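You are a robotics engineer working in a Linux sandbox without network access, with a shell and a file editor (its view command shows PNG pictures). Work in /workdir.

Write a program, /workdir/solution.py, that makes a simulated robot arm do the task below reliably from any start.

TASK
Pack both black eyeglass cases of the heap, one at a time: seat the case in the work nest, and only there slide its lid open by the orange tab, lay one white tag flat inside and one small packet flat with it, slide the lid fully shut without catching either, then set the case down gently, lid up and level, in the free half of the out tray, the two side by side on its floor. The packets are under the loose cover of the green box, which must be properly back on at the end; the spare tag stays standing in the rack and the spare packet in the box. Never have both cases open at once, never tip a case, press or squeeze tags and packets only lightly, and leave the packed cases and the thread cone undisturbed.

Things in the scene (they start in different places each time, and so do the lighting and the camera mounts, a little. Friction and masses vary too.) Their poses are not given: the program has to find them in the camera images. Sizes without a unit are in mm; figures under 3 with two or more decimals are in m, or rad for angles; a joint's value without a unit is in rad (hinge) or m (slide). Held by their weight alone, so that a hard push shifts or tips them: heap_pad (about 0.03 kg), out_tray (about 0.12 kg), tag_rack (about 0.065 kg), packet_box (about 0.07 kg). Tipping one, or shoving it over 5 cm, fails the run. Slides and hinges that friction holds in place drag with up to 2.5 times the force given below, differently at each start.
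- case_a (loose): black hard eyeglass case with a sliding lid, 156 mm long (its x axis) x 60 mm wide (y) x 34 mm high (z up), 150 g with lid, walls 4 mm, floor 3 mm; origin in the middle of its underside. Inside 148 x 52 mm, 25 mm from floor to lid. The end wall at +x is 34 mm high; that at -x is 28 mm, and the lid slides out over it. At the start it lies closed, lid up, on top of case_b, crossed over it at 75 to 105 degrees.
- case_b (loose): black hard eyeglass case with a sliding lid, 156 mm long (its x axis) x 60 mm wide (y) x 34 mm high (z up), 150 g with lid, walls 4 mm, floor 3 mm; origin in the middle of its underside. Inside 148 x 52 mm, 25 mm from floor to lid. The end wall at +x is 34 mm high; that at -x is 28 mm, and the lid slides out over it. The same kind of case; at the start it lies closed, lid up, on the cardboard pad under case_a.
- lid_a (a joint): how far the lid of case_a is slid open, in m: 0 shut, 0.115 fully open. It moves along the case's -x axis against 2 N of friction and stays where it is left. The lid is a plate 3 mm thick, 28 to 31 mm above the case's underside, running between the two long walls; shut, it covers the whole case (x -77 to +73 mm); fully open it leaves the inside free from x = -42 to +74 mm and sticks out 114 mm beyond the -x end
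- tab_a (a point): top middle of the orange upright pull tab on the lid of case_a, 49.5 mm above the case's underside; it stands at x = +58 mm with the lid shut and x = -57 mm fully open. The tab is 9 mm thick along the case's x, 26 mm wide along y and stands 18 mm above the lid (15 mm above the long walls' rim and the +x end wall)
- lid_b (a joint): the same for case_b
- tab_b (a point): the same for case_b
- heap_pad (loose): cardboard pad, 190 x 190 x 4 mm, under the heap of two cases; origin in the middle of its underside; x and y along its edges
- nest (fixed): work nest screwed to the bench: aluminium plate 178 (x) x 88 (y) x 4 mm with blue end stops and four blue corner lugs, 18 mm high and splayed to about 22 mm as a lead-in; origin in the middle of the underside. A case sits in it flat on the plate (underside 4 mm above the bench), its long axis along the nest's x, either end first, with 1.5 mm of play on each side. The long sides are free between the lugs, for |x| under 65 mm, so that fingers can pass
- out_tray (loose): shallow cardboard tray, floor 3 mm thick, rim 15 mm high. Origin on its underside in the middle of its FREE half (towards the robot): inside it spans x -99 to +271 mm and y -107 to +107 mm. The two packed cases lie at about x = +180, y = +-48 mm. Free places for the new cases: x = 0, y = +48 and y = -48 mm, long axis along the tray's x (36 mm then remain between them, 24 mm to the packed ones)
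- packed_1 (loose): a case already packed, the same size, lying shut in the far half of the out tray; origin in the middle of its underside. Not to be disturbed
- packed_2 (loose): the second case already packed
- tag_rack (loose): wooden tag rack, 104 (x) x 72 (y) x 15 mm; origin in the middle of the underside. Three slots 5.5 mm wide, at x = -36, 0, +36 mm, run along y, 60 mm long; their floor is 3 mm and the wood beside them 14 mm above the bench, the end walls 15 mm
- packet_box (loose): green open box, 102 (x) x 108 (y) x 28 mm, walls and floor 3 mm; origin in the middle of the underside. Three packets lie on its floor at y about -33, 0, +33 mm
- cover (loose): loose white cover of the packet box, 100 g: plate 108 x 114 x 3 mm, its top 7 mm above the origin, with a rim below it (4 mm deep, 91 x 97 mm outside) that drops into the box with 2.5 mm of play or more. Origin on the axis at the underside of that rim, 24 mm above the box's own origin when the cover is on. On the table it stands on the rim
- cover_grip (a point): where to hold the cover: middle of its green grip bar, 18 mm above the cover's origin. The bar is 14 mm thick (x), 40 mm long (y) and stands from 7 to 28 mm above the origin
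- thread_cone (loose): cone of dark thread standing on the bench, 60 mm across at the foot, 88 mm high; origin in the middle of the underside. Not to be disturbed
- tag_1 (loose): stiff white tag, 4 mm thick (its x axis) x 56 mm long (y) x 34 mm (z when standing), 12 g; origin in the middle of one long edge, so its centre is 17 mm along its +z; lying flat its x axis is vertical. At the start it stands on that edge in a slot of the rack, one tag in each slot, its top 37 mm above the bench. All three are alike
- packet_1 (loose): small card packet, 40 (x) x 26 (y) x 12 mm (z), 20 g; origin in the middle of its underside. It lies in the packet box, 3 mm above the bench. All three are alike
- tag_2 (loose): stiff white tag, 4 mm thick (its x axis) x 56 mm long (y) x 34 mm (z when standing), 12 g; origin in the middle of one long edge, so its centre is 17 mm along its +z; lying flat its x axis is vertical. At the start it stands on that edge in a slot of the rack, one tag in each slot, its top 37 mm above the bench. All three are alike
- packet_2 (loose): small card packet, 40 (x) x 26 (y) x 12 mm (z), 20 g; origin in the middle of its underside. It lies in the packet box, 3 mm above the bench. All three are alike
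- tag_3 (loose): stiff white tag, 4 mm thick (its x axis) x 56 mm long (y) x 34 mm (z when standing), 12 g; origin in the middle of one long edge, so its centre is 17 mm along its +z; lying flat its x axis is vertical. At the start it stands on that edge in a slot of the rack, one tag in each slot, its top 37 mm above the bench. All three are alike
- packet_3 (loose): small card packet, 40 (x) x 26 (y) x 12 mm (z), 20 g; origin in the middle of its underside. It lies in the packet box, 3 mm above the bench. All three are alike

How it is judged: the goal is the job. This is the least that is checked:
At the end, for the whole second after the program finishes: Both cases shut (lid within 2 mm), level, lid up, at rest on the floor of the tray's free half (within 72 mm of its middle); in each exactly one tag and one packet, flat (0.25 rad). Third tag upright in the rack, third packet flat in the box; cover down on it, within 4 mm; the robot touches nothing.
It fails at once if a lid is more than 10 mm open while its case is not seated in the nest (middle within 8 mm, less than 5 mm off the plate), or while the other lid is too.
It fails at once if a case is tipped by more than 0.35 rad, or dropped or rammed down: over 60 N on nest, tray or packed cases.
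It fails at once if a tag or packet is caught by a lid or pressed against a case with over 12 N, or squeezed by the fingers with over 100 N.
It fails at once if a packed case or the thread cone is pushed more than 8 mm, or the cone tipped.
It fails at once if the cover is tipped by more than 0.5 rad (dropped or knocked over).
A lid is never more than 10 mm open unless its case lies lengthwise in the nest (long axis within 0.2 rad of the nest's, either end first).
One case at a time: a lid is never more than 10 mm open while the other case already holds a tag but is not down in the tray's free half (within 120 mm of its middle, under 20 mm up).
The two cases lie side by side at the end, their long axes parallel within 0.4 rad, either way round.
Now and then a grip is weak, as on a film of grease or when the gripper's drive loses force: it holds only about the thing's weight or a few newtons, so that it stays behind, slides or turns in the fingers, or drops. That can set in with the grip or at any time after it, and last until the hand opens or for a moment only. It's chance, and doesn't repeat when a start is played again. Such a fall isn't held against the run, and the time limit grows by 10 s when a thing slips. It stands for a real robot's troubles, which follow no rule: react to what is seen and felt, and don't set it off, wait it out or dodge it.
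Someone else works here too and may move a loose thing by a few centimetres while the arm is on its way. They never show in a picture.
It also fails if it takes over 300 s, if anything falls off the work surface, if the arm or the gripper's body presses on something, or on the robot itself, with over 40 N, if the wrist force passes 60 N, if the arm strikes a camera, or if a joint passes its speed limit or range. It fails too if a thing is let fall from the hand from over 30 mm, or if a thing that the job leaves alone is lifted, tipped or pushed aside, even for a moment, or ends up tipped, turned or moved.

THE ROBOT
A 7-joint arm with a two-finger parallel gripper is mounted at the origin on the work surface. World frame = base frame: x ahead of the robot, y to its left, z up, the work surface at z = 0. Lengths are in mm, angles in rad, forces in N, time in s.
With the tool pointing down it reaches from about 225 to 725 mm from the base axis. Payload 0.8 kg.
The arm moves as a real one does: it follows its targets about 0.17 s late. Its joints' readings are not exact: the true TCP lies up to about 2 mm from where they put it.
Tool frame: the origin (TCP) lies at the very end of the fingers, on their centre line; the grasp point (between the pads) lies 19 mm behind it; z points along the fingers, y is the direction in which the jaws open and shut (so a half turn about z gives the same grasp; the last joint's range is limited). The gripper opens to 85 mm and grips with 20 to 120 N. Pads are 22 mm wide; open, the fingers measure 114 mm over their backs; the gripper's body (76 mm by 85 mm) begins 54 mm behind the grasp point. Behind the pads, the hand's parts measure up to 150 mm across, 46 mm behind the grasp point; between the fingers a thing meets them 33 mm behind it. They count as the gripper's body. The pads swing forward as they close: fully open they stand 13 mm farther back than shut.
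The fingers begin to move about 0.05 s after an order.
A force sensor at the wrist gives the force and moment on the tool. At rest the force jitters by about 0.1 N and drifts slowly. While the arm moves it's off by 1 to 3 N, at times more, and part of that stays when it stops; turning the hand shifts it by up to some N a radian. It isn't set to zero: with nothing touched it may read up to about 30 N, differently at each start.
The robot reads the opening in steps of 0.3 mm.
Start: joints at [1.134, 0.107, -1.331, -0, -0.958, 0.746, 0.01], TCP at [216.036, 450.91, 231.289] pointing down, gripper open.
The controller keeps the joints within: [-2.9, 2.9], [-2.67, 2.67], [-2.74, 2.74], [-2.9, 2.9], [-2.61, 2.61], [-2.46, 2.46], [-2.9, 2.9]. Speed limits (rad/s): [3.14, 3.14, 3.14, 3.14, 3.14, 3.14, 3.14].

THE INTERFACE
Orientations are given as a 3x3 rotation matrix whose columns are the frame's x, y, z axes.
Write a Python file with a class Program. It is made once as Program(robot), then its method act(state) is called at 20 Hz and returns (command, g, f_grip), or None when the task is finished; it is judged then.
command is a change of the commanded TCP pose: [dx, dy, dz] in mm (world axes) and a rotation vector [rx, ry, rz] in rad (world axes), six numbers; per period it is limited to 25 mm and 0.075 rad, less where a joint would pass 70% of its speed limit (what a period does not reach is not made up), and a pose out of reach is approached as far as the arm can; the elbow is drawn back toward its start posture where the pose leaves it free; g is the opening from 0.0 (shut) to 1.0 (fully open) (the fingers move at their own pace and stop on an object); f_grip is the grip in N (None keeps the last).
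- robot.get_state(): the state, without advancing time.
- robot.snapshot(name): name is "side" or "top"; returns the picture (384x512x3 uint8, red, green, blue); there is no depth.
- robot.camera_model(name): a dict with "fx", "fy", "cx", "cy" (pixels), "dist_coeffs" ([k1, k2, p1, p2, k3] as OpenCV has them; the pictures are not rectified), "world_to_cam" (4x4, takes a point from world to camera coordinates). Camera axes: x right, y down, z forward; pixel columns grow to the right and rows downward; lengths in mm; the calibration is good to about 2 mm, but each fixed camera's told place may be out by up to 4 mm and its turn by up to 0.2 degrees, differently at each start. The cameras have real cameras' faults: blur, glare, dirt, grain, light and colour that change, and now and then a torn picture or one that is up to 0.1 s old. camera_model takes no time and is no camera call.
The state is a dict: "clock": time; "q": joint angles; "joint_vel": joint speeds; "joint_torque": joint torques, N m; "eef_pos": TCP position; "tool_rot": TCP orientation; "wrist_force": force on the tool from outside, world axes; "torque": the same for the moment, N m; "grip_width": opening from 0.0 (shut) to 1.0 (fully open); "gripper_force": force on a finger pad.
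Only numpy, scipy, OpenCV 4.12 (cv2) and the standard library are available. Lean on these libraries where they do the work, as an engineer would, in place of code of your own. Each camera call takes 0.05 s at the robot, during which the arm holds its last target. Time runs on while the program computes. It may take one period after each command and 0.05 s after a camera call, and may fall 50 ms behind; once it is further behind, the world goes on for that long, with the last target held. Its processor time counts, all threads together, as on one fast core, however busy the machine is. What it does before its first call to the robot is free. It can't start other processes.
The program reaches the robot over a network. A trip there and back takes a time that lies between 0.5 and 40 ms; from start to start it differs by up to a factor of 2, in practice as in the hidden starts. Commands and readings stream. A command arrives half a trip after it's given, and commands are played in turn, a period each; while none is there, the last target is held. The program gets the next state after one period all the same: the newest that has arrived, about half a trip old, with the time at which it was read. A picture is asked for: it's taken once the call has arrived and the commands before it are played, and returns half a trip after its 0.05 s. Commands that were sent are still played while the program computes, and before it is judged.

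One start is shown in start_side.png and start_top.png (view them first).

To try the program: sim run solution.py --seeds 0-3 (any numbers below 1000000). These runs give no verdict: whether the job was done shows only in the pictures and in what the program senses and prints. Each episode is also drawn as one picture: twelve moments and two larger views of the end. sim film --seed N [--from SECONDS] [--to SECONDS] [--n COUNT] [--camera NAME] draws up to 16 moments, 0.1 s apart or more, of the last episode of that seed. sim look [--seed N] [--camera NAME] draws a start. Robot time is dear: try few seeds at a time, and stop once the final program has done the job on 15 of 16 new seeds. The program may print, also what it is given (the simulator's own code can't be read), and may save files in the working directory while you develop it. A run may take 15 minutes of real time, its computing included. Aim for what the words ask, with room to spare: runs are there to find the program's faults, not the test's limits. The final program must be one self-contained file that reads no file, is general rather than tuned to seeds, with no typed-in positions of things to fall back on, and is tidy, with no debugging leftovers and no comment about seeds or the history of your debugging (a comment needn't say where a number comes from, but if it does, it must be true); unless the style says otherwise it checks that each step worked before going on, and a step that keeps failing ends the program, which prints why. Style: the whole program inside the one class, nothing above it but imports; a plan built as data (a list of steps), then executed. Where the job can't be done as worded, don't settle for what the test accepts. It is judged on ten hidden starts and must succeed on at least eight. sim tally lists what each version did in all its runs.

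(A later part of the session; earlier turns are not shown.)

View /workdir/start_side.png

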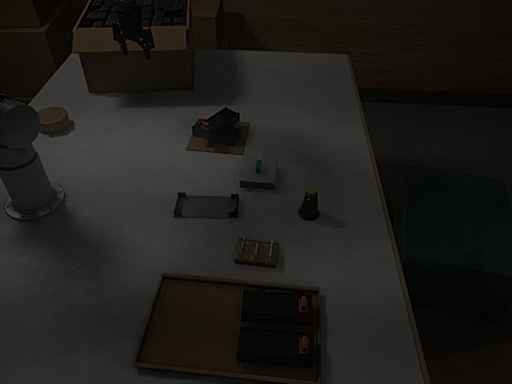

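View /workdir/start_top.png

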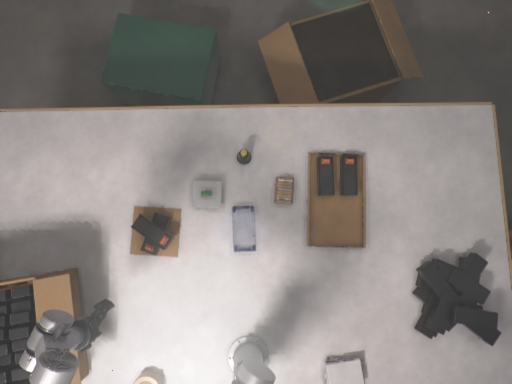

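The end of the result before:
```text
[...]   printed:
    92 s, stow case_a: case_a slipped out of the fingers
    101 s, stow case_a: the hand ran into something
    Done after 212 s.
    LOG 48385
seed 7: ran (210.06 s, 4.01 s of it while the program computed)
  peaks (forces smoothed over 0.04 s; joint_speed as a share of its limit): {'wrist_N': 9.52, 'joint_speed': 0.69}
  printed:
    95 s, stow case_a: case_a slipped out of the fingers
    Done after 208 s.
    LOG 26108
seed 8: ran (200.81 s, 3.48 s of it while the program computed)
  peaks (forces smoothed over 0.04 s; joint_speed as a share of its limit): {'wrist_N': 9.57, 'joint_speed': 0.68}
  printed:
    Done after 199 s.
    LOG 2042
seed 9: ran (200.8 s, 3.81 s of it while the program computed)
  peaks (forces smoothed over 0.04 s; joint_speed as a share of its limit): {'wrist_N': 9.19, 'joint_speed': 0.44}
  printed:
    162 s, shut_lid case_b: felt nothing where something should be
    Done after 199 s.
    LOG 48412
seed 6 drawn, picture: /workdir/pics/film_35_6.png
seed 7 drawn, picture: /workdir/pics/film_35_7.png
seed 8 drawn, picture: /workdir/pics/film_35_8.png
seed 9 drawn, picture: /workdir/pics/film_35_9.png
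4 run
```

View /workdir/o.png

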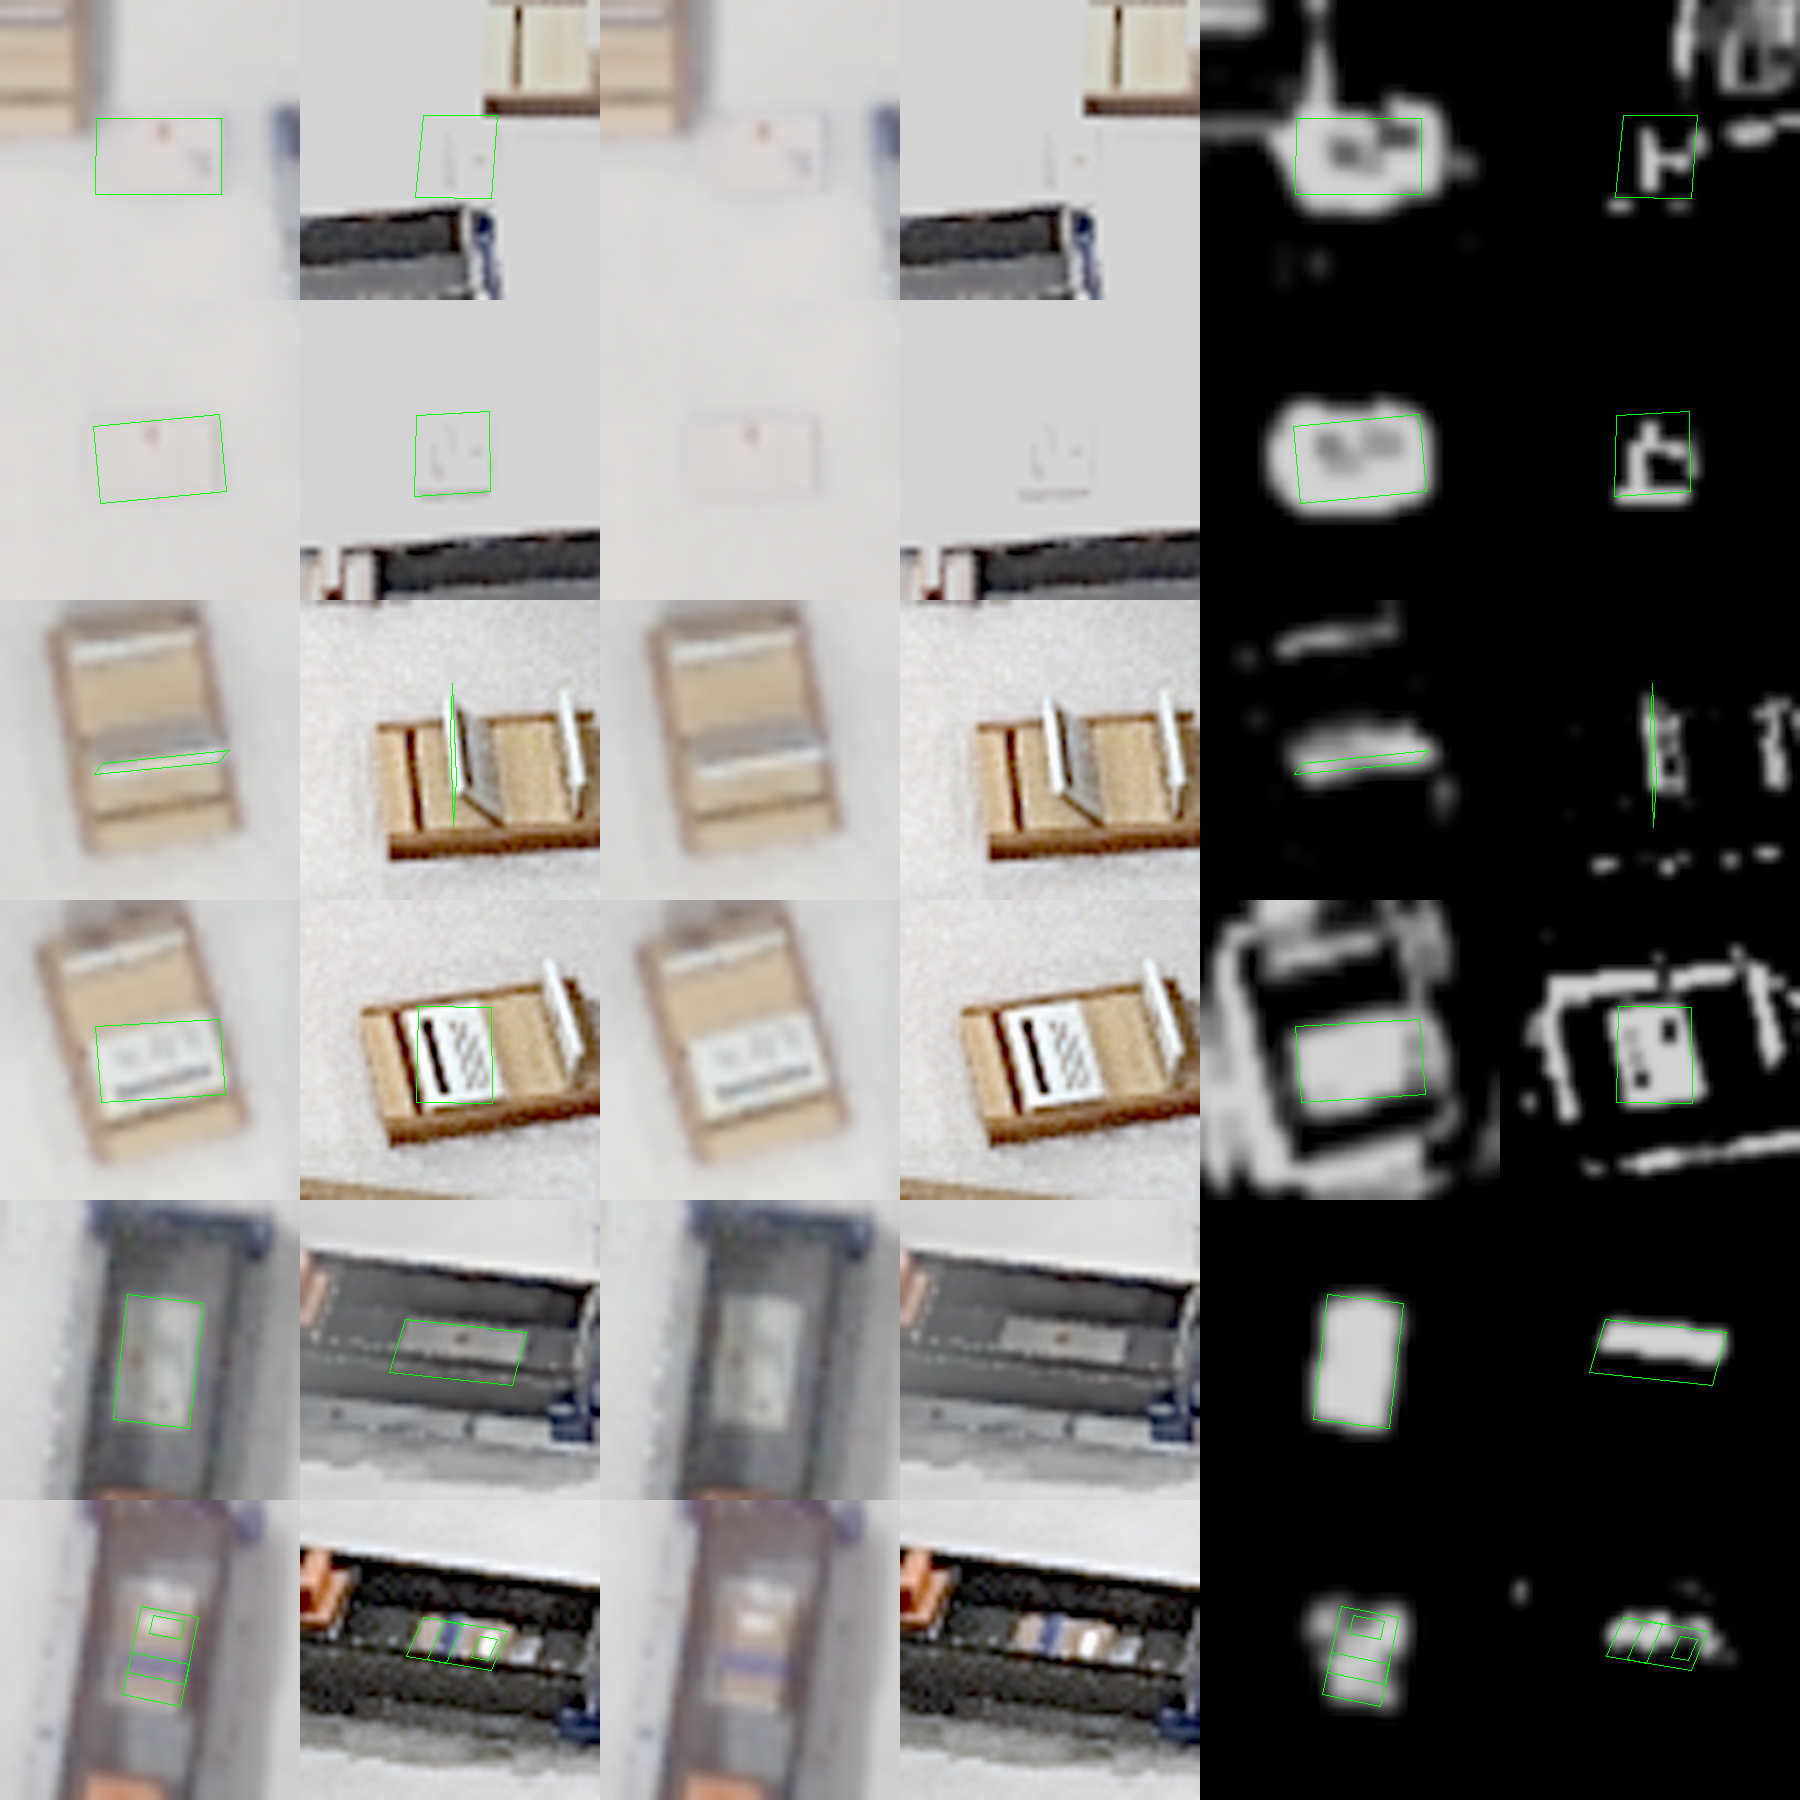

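```bash
cd /workdir; awk '$1>88 && $1<122' log/s6.txt | grep -v spot| cut -c1-300; echo; awk '$1>152 && $1<172' log/s9.txt | grep -v spot| cut -c1-200; python3 - <<'E'
import pickle,numpy as np
np.set_printoptions(precision=2,suppress=True,linewidth=170)
for s,a,b in(('6',100,101.6),('9',158.5,162.5)):
  L=pickle.load(open(f'/workdir/log/s{s}/L.pk','rb'))
  for st,t,o in L[::2]:
    if a<st['clock']<b: print('%.2f'%st['clock'],t,st['eef_pos'],st['wrist_force'],'%.1f %.1f'%(st['grip_width']*85,st['gripper_force']))
E
grep -h -E 'shut|seated|stowed|gauge|cover [-0-9]|trace|touch|nest \[|unsettled' log/s[6-9].txt | sort -k2,2 -s | cut -c1-130
```

```text
89.3 LOOK 11
89.3 locate case_a [-1.72 -1.5   0.    0.    0.  ] 0.70
89.3 approach case_a [0. 0. 0. 0. 0.]
91.6 grip 58.85 60.15 [-0.11 -0.03  0.64 -0.    0.  ]
95.8 LOOK 12
95.8 find [(array([490.76, -11.12,  12.  ,  -0.09,   0.  ]), np.float64(0.8178765404866509)), (array([490.75, -11.15,  12.  ,  -0.09,   0.  ]), np.float64(0.8189495534659488)), (array([490.73, -11.16,  12.  ,  -0.09,   0.  ]), np.float64(0.8184843378315547))]
95.8 hunt [(array([489.79,  -8.72,   0.  ,  -0.1 ,   0.  ]), np.float64(0.726719248109434)), (array([490.19, -11.57,   4.  ,  -0.09,   0.  ]), np.float64(0.7858453094988874)), (array([490.34, -11.2 ,  22.  ,  -0.09,   0.  ]), np.float64(0.3224424732433173)), (array([489.99, -11.35,  38.  ,  -0.09,  
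98.5 LOOK 13
98.5 locate case_a [-0.41 -0.1   0.    0.    0.  ] 0.71
98.5 approach case_a [0. 0. 0. 0. 0.]
100.9 grip 58.85 61.51 [ 0.01  0.18  0.63 -0.    0.  ]
105.6 LOOK 14
105.6 find [(array([489.65, -11.39,  12.  ,  -0.09,   0.  ]), np.float64(0.8266271938069668)), (array([489.72, -11.4 ,  12.  ,  -0.09,   0.  ]), np.float64(0.8266831461133295)), (array([489.69, -11.37,  12.  ,  -0.09,   0.  ]), np.float64(0.8278545339158795))]
105.6 hunt [(array([488.09,  -8.96,   0.  ,  -0.1 ,   0.  ]), np.float64(0.7347182318249587)), (array([488.53, -11.76,   4.  ,  -0.09,   0.  ]), np.float64(0.791691450689676)), (array([489.6 , -11.43,  22.  ,  -0.09,   0.  ]), np.float64(0.3306145104681517)), (array([488.81, -11.54,  38.  ,  -0.08, 
108.3 LOOK 15
108.3 locate case_a [-0.34 -0.23  0.    0.    0.  ] 0.71
108.3 approach case_a [0. 0. 0. 0. 0.]
110.7 grip 58.85 58.67 [ 1.46  0.15  0.81 -0.   -0.  ]
114.5 LOOK 16
114.5 gauge [ 1.7  -0.   -2.68  0.   -0.  ] 0.61
114.5 locate tray [-0.55  0.04  0.    0.    0.  ] 0.46
118.9 LOOK 17
118.9 locate case_a [ 1.94 -0.07  0.   -0.    0.  ] 0.42
118.9 stowed 1.44 [  1.78 -48.     3.    -0.     0.  ]

154.8 LOOK 21
154.8 trace flat [482.87   5.43  17.    -1.37   0.  ] 0.18
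157.8 grip 8.21 25.24 [-0.42 -0.06  0.34 -0.    0.  ]
160.7 slide [ 4.49 -0.84  1.59] [54.76  0.34 38.08 -1.57  0.  ]
162.4 FAIL felt nothing where something should be
165.3 LOOK 22
167.7 grip 8.21 24.95 [ 0.03 -0.14  0.28  0.    0.  ]
168.1 slide [-2.42  0.11  6.73] [57.05  0.16 38.13 -1.57  0.  ]
169.4 shut 59.50
100.10 [490.19 -11.57  12.78  -0.09   0.  ] [489.92 -11.63  20.12] [-4.96 12.48  0.92] 85.1 0.0
100.20 [490.19 -11.57   9.41  -0.09   0.  ] [489.92 -11.62  16.77] [-5.32 12.22  1.56] 85.1 0.0
100.30 [490.19 -11.57   7.73  -0.09   0.  ] [489.92 -11.63  13.4 ] [-5.07 12.02  1.24] 85.1 0.0
100.40 [490.19 -11.57   7.73  -0.09   0.  ] [489.78 -11.62  10.15] [-4.87 12.21  1.1 ] 85.1 0.0
100.50 [490.19 -11.57   7.73  -0.09   0.  ] [489.42 -11.62   8.45] [-4.7  12.45  1.16] 85.1 0.0
100.60 [490.19 -11.57   7.73  -0.09   0.  ] [490.03 -11.64   8.32] [-4.56 12.31  1.29] 85.1 0.0
100.70 [490.19 -11.57   7.73  -0.09   0.  ] [490.07 -11.62   8.23] [-4.9  12.13  1.43] 72.8 0.0
100.80 [490.19 -11.57   7.73  -0.09   0.  ] [490.09 -11.42   8.49] [-7.58 12.9  34.3 ] 59.1 45.6
100.90 [490.19 -11.57   7.83  -0.09   0.  ] [490.19 -11.39   8.58] [-6.02 13.52 19.01] 58.8 61.5
101.00 [490.19 -11.57  10.84  -0.09   0.  ] [490.15 -11.44   8.61] [-5.44 13.57  3.94] 58.8 59.3
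101.10 [490.19 -11.57  18.86  -0.09   0.  ] [490.14 -11.44   8.61] [-5.26 13.08  4.2 ] 58.8 59.3
101.20 [490.19 -11.57  28.55  -0.09   0.  ] [488.79 -11.3    8.97] [-4.75 12.78 -2.06] 58.8 58.7
101.30 [487.72 -11.23  10.81  -0.09   0.  ] [487.77 -11.25  15.56] [-3.98 13.   -2.26] 58.8 58.6
101.40 [487.72 -11.23   9.37  -0.09   0.  ] [490.31 -11.38  21.13] [-5.03 13.08  3.17] 58.8 58.9
101.50 [487.72 -11.23   7.93  -0.09   0.  ] [488.42 -11.21  15.46] [-4.88 12.75 -0.77] 58.8 58.7
158.58 [527.6   10.73  42.17   1.7    0.  ] [539.13  12.26  42.57] [-1.33 -3.01 -7.61] 8.2 25.1
158.68 [522.71  10.09  42.13   1.7    0.  ] [533.7   11.47  42.55] [-1.31 -3.23 -7.29] 8.2 25.1
158.78 [517.82   9.46  42.08   1.7    0.  ] [528.59  10.75  42.58] [-0.94 -2.99 -7.65] 8.2 25.0
158.88 [512.94   8.82  42.03   1.7    0.  ] [523.53  10.07  42.58] [-1.73 -3.21 -7.61] 8.2 25.0
158.98 [508.05   8.19  41.98   1.7    0.  ] [518.55   9.39  42.56] [-1.54 -3.39 -7.14] 8.2 25.0
159.08 [503.16   7.55  41.95   1.7    0.  ] [513.6    8.73  42.54] [-1.69 -3.3  -7.42] 8.2 25.0
159.18 [498.28   6.92  41.91   1.7    0.  ] [508.69   8.07  42.52] [-0.73 -3.17 -7.34] 8.2 25.0
159.28 [493.39   6.28  41.87   1.7    0.  ] [503.79   7.41  42.5 ] [-1.54 -3.74 -7.21] 8.2 25.0
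159.38 [488.5    5.63  41.83   1.7    0.  ] [498.92   6.78  42.49] [-1.14 -4.04 -7.53] 8.2 25.0
159.48 [483.62   4.99  41.79   1.7    0.  ] [494.05   6.13  42.48] [-1.93 -3.78 -7.62] 8.2 25.1
159.58 [478.73   4.35  41.75   1.7    0.  ] [489.19   5.47  42.47] [-1.22 -3.78 -7.21] 8.2 25.1
159.68 [473.84   3.7   41.74   1.7    0.  ] [484.33   4.82  42.46] [-1.28 -3.86 -6.93] 8.2 25.1
159.78 [468.96   3.01  41.73   1.7    0.  ] [479.47   4.16  42.45] [-1.58 -4.63 -6.63] 8.2 25.1
159.88 [464.07   2.35  41.73   1.7    0.  ] [474.6    3.5   42.44] [-1.45 -4.05 -6.62] 8.2 25.1
159.98 [459.18   1.68  41.73   1.7    0.  ] [469.72   2.87  42.42] [-1.37 -4.18 -6.19] 8.2 25.2
160.08 [454.32   1.    41.73   1.7    0.  ] [464.82   2.21  42.41] [-1.28 -4.56 -6.39] 8.2 25.2
160.18 [450.15   0.41  41.73   1.7    0.  ] [459.92   1.6   42.4 ] [-1.38 -4.45 -6.01] 8.2 25.2
160.28 [447.69   0.04  41.73   1.7    0.  ] [455.12   1.01  42.39] [-1.87 -4.55 -6.19] 8.2 25.3
160.38 [446.93  -0.13  41.73   1.7    0.  ] [451.11   0.47  42.38] [-2.05 -4.8  -5.47] 8.2 25.3
160.48 [446.9   -0.16  41.73   1.7    0.  ] [448.61   0.13  42.37] [-1.65 -4.6  -5.19] 8.2 25.3
160.58 [446.9   -0.16  41.73   1.7    0.  ] [447.56  -0.01  42.35] [-1.52 -4.42 -4.89] 8.2 25.4
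160.68 [446.9   -0.16  41.73   1.7    0.  ] [447.25  -0.06  42.34] [-1.95 -4.51 -4.11] 8.2 25.4
160.78 [446.9   -0.16  41.73   1.7    0.  ] [447.13  -0.08  42.33] [-1.98 -4.19 -3.57] 8.2 25.5
160.88 [446.9   -0.16  41.73   1.7    0.  ] [447.07  -0.09  42.32] [-1.71 -4.38 -3.25] 8.2 25.6
160.98 [446.51  -0.2   41.74   1.7    0.  ] [447.02  -0.09  42.3 ] [-1.85 -4.27 -2.98] 8.2 25.6
161.08 [445.71  -0.27  41.76   1.7    0.  ] [446.95  -0.1   42.29] [-1.73 -4.15 -2.8 ] 8.2 25.6
161.18 [444.92  -0.34  41.78   1.7    0.  ] [446.5   -0.17  42.29] [-1.71 -4.23 -2.59] 8.2 25.7
161.28 [444.13  -0.41  41.8    1.7    0.  ] [445.82  -0.25  42.28] [-1.51 -4.3  -2.34] 8.2 25.7
161.38 [443.33  -0.48  41.82   1.7    0.  ] [445.07  -0.35  42.28] [-1.4  -4.03 -2.39] 8.2 25.7
161.48 [442.54  -0.55  41.85   1.7    0.  ] [444.31  -0.45  42.27] [-1.3  -4.15 -2.33] 8.2 25.7
161.58 [441.75  -0.62  41.87   1.7    0.  ] [443.51  -0.55  42.28] [-1.21 -4.42 -2.31] 8.2 25.7
161.68 [440.95  -0.69  41.89   1.7    0.  ] [442.69  -0.66  42.27] [-1.43 -4.41 -1.94] 8.2 25.7
161.78 [440.16  -0.76  41.91   1.7    0.  ] [442.47  -0.69  42.27] [-0.59 -4.52 -2.59] 8.2 25.6
161.88 [439.37  -0.84  41.93   1.7    0.  ] [442.4   -0.69  42.31] [ 0.41 -4.3  -3.83] 8.2 25.5
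161.98 [438.57  -0.91  41.96   1.7    0.  ] [442.29  -0.7   42.36] [ 0.64 -3.74 -4.72] 8.2 25.4
162.08 [437.78  -0.98  41.98   1.7    0.  ] [442.18  -0.73  42.44] [ 1.41 -3.95 -4.74] 8.2 25.4
162.18 [436.99  -1.05  42.     1.7    0.  ] [442.06  -0.74  42.53] [ 1.69 -4.1  -5.43] 8.2 25.3
162.28 [436.99  -1.05  42.     1.7    0.  ] [441.93  -0.76  42.62] [ 2.11 -3.95 -6.03] 8.2 25.2
162.38 [436.99  -1.05  42.     1.7    0.  ] [441.85  -0.76  42.7 ] [ 2.7  -4.01 -5.95] 8.2 25.2
162.48 [436.99  -1.05  42.     1.7    0.  ] [441.81  -0.77  42.72] [ 2.76 -3.76 -6.23] 8.2 25.2
211.1 cover 0.25 [-1.09 -1.42 24.   -0.   -0.  ]
207.8 cover 0.32 [ 0.88  1.83 24.    0.   -0.  ]
198.7 cover 0.30 [-0.61 -2.81 24.   -0.    0.  ]
198.5 cover 0.26 [-0.26  0.41 24.    0.    0.  ]
34.5 gauge [-2.04  0.   -2.73  0.   -0.03] 0.72
114.5 gauge [ 1.7  -0.   -2.68  0.   -0.  ] 0.61
130.1 gauge [-1.88 -0.   -2.24  0.   -0.04] 0.76
190.7 gauge [-1.09 -0.   -0.11  0.    0.  ] 0.67
35.6 gauge [ 1.72  0.   -2.1   0.   -0.03] 0.67
107.2 gauge [ 0.11  0.   -0.89  0.   -0.  ] 0.68
124.4 gauge [ 1.11 -0.   -0.92  0.   -0.02] 0.73
186.9 gauge [ 0.64 -0.    2.32  0.   -0.  ] 0.57
38.4 gauge [-0.67 -0.   -1.61  0.   -0.02] 0.71
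100.6 gauge [-2.18 -0.   -3.54  0.   -0.02] 0.55
116.8 gauge [-0.21  0.   -1.88  0.   -0.03] 0.70
178.9 gauge [-1.76  0.   -3.18  0.   -0.01] 0.61
36.6 gauge [ 0.69 -0.    3.22  0.    0.02] 0.70
97.4 gauge [-0.07 -0.    2.5   0.   -0.01] 0.65
112.3 gauge [-2.48 -0.    3.5   0.   -0.  ] 0.72
179.4 gauge [-2.95 -0.    2.77  0.    0.01] 0.73
14.4 nest [ 0.03  0.29  0.   -0.    0.  ]
14.3 nest [-0.18  0.06  0.   -0.    0.  ]
14.6 nest [ 0.03 -0.09  0.    0.    0.  ]
15.0 nest [-0.14  0.44  0.    0.01  0.  ]
38.5 seated 0.51 [-1.5  -0.98  4.    0.    0.  ]
134.2 seated 0.24 [-1.5  -0.9   4.    0.02  0.  ]
39.7 seated 0.40 [ 1.25 -0.86  4.   -0.01 -0.  ]
128.5 seated 0.16 [ 0.69 -1.01  4.    0.   -0.  ]
42.4 seated 0.45 [-1.05 -0.59  4.   -0.    0.  ]
120.9 seated 0.05 [-0.27 -0.98  4.    0.    0.  ]
40.6 seated 0.54 [ 1.42  2.87  4.   -0.01  0.  ]
115.6 seated 5.49 [-0.54  2.98  4.   -3.14 -0.  ]
84.9 shut 59.86
180.6 shut 59.93
87.3 shut 60.03
176.5 shut 59.97
90.0 shut 59.82
168.8 shut 60.00
86.8 shut 59.97
169.4 shut 59.50
0.4 spot cover 0.60 [637.84 155.8   24.     0.22   0.  ]
17.6 spot cover 0.57 [635.77 160.7   24.     0.15   0.  ]
25.7 spot cover 0.51 [296.81 189.08   0.     0.     0.  ]
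199.4 spot cover 0.53 [296.81 189.08   0.     0.     0.  ]
211.1 spot cover 0.60 [633.56 158.12  24.     0.22   0.  ]
0.4 spot cover 0.64 [ 630. -150.   24.   -0.    0.]
17.5 spot cover 0.71 [ 631.78 -146.68   24.     -0.12    0.  ]
25.8 spot cover 0.78 [ 296.7  -168.23    0.     -0.04    0.  ]
195.9 spot cover 0.72 [ 295.38 -165.12    0.     -0.11    0.  ]
207.8 spot cover 0.66 [ 629.55 -145.4    24.     -0.02    0.  ]
0.4 spot cover 0.68 [ 636. -168.   24.   -0.    0.]
17.9 spot cover 0.73 [ 634.04 -163.98   24.     -0.09    0.  ]
26.2 spot cover 0.65 [ 296.84 -186.1     0.     -0.01    0.  ]
186.9 spot cover 0.67 [ 296.84 -186.1     0.     -0.01    0.  ]
198.7 spot cover 0.68 [ 631.16 -167.16   24.     -0.08    0.  ]
0.4 spot cover 0.47 [636. 153.  24.  -0.   0.]
18.0 spot cover 0.38 [628.44 157.26  24.    -0.11   0.  ]
26.1 spot cover 0.28 [308.92 156.01   0.    -0.04   0.  ]
187.0 spot cover 0.29 [308.81 153.01   0.    -0.04   0.  ]
198.5 spot cover 0.50 [626.26 152.35  24.    -0.04   0.  ]
118.9 stowed 1.44 [  1.78 -48.     3.    -0.     0.  ]
195.4 stowed 0.20 [-0.58 48.56  3.   -0.    0.  ]
112.4 stowed 0.26 [ 0.2  49.72  3.   -0.   -0.  ]
192.0 stowed 0.20 [  0.73 -44.39   3.     0.    -0.  ]
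105.7 stowed 0.21 [ -0.88 -48.82   3.    -0.    -0.  ]
183.9 stowed 0.23 [-0.64 48.23  3.   -0.   -0.  ]
102.4 stowed -2.38 [-0.86 51.32  3.   -0.   -0.  ]
184.2 stowed 0.30 [  0.11 -43.87   3.    -3.12  -0.  ]
14.4 touch -68.45 68.46 22.18 -17.53 spans 136.92 39.71 bench 0.23
14.3 touch -66.83 70.03 22.54 -17.10 spans 136.86 39.64 bench 0.23
14.6 touch -70.37 66.55 21.58 -18.07 spans 136.93 39.65 bench 0.22
15.0 touch -74.21 62.70 20.76 -18.91 spans 136.92 39.67 bench 0.25
64.0 trace flat [504.43 -11.51   9.    -1.69   0.  ] 0.01
77.7 trace flat [503.22 -14.7   17.    -1.52   0.  ] 0.08
159.7 trace flat [504.39 -11.25   9.    -1.67   0.  ] 0.02
173.4 trace flat [503.29 -15.02  17.    -1.51   0.  ] 0.08
66.6 trace flat [506.54  -0.15   9.    -1.47   0.  ] 0.01
80.1 trace flat [504.07   0.89  17.    -1.47   0.  ] 0.04
155.6 trace flat [507.91  -0.19   9.    -1.5    0.  ] 0.01
169.1 trace flat [506.21   0.37  17.     1.6    0.  ] 0.05
69.3 trace flat [494.34  -2.76   9.    -1.56   0.  ] 0.01
83.0 trace flat [495.88  -4.32  17.    -1.2    0.  ] 0.07
147.9 trace flat [494.16  -2.01   9.    -1.55   0.  ] 0.02
161.5 trace flat [495.27  -1.72  17.    -1.38   0.  ] 0.05
66.1 trace flat [516.34   9.86   9.    -1.43   0.  ] 0.02
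79.7 trace flat [516.39   8.9   17.     1.65   0.  ] 0.16
141.2 trace flat [484.88   6.31   9.    -1.42   0.  ] 0.02
154.8 trace flat [482.87   5.43  17.    -1.37   0.  ] 0.18
4.7 unsettled [ -3.15  -4.9  -10.19] [0.   0.02 0.  ]
4.8 unsettled [ -3.15  -4.99 -10.19] [-0.    0.02  0.  ]
54.2 unsettled [1.59 0.76 0.17] [ 0.   -0.   -0.01]
144.3 unsettled [1.13 0.78 0.16] [ 0. -0. -0.]
4.8 unsettled [ -3.17  -4.89 -10.19] [-0.    0.02  0.  ]
56.9 unsettled [1.65 0.62 0.18] [ 0.   -0.   -0.01]
136.6 unsettled [0.92 0.62 0.08] [ 0. -0. -0.]
4.9 unsettled [ -3.09  -5.   -10.19] [-0.    0.02  0.  ]
```

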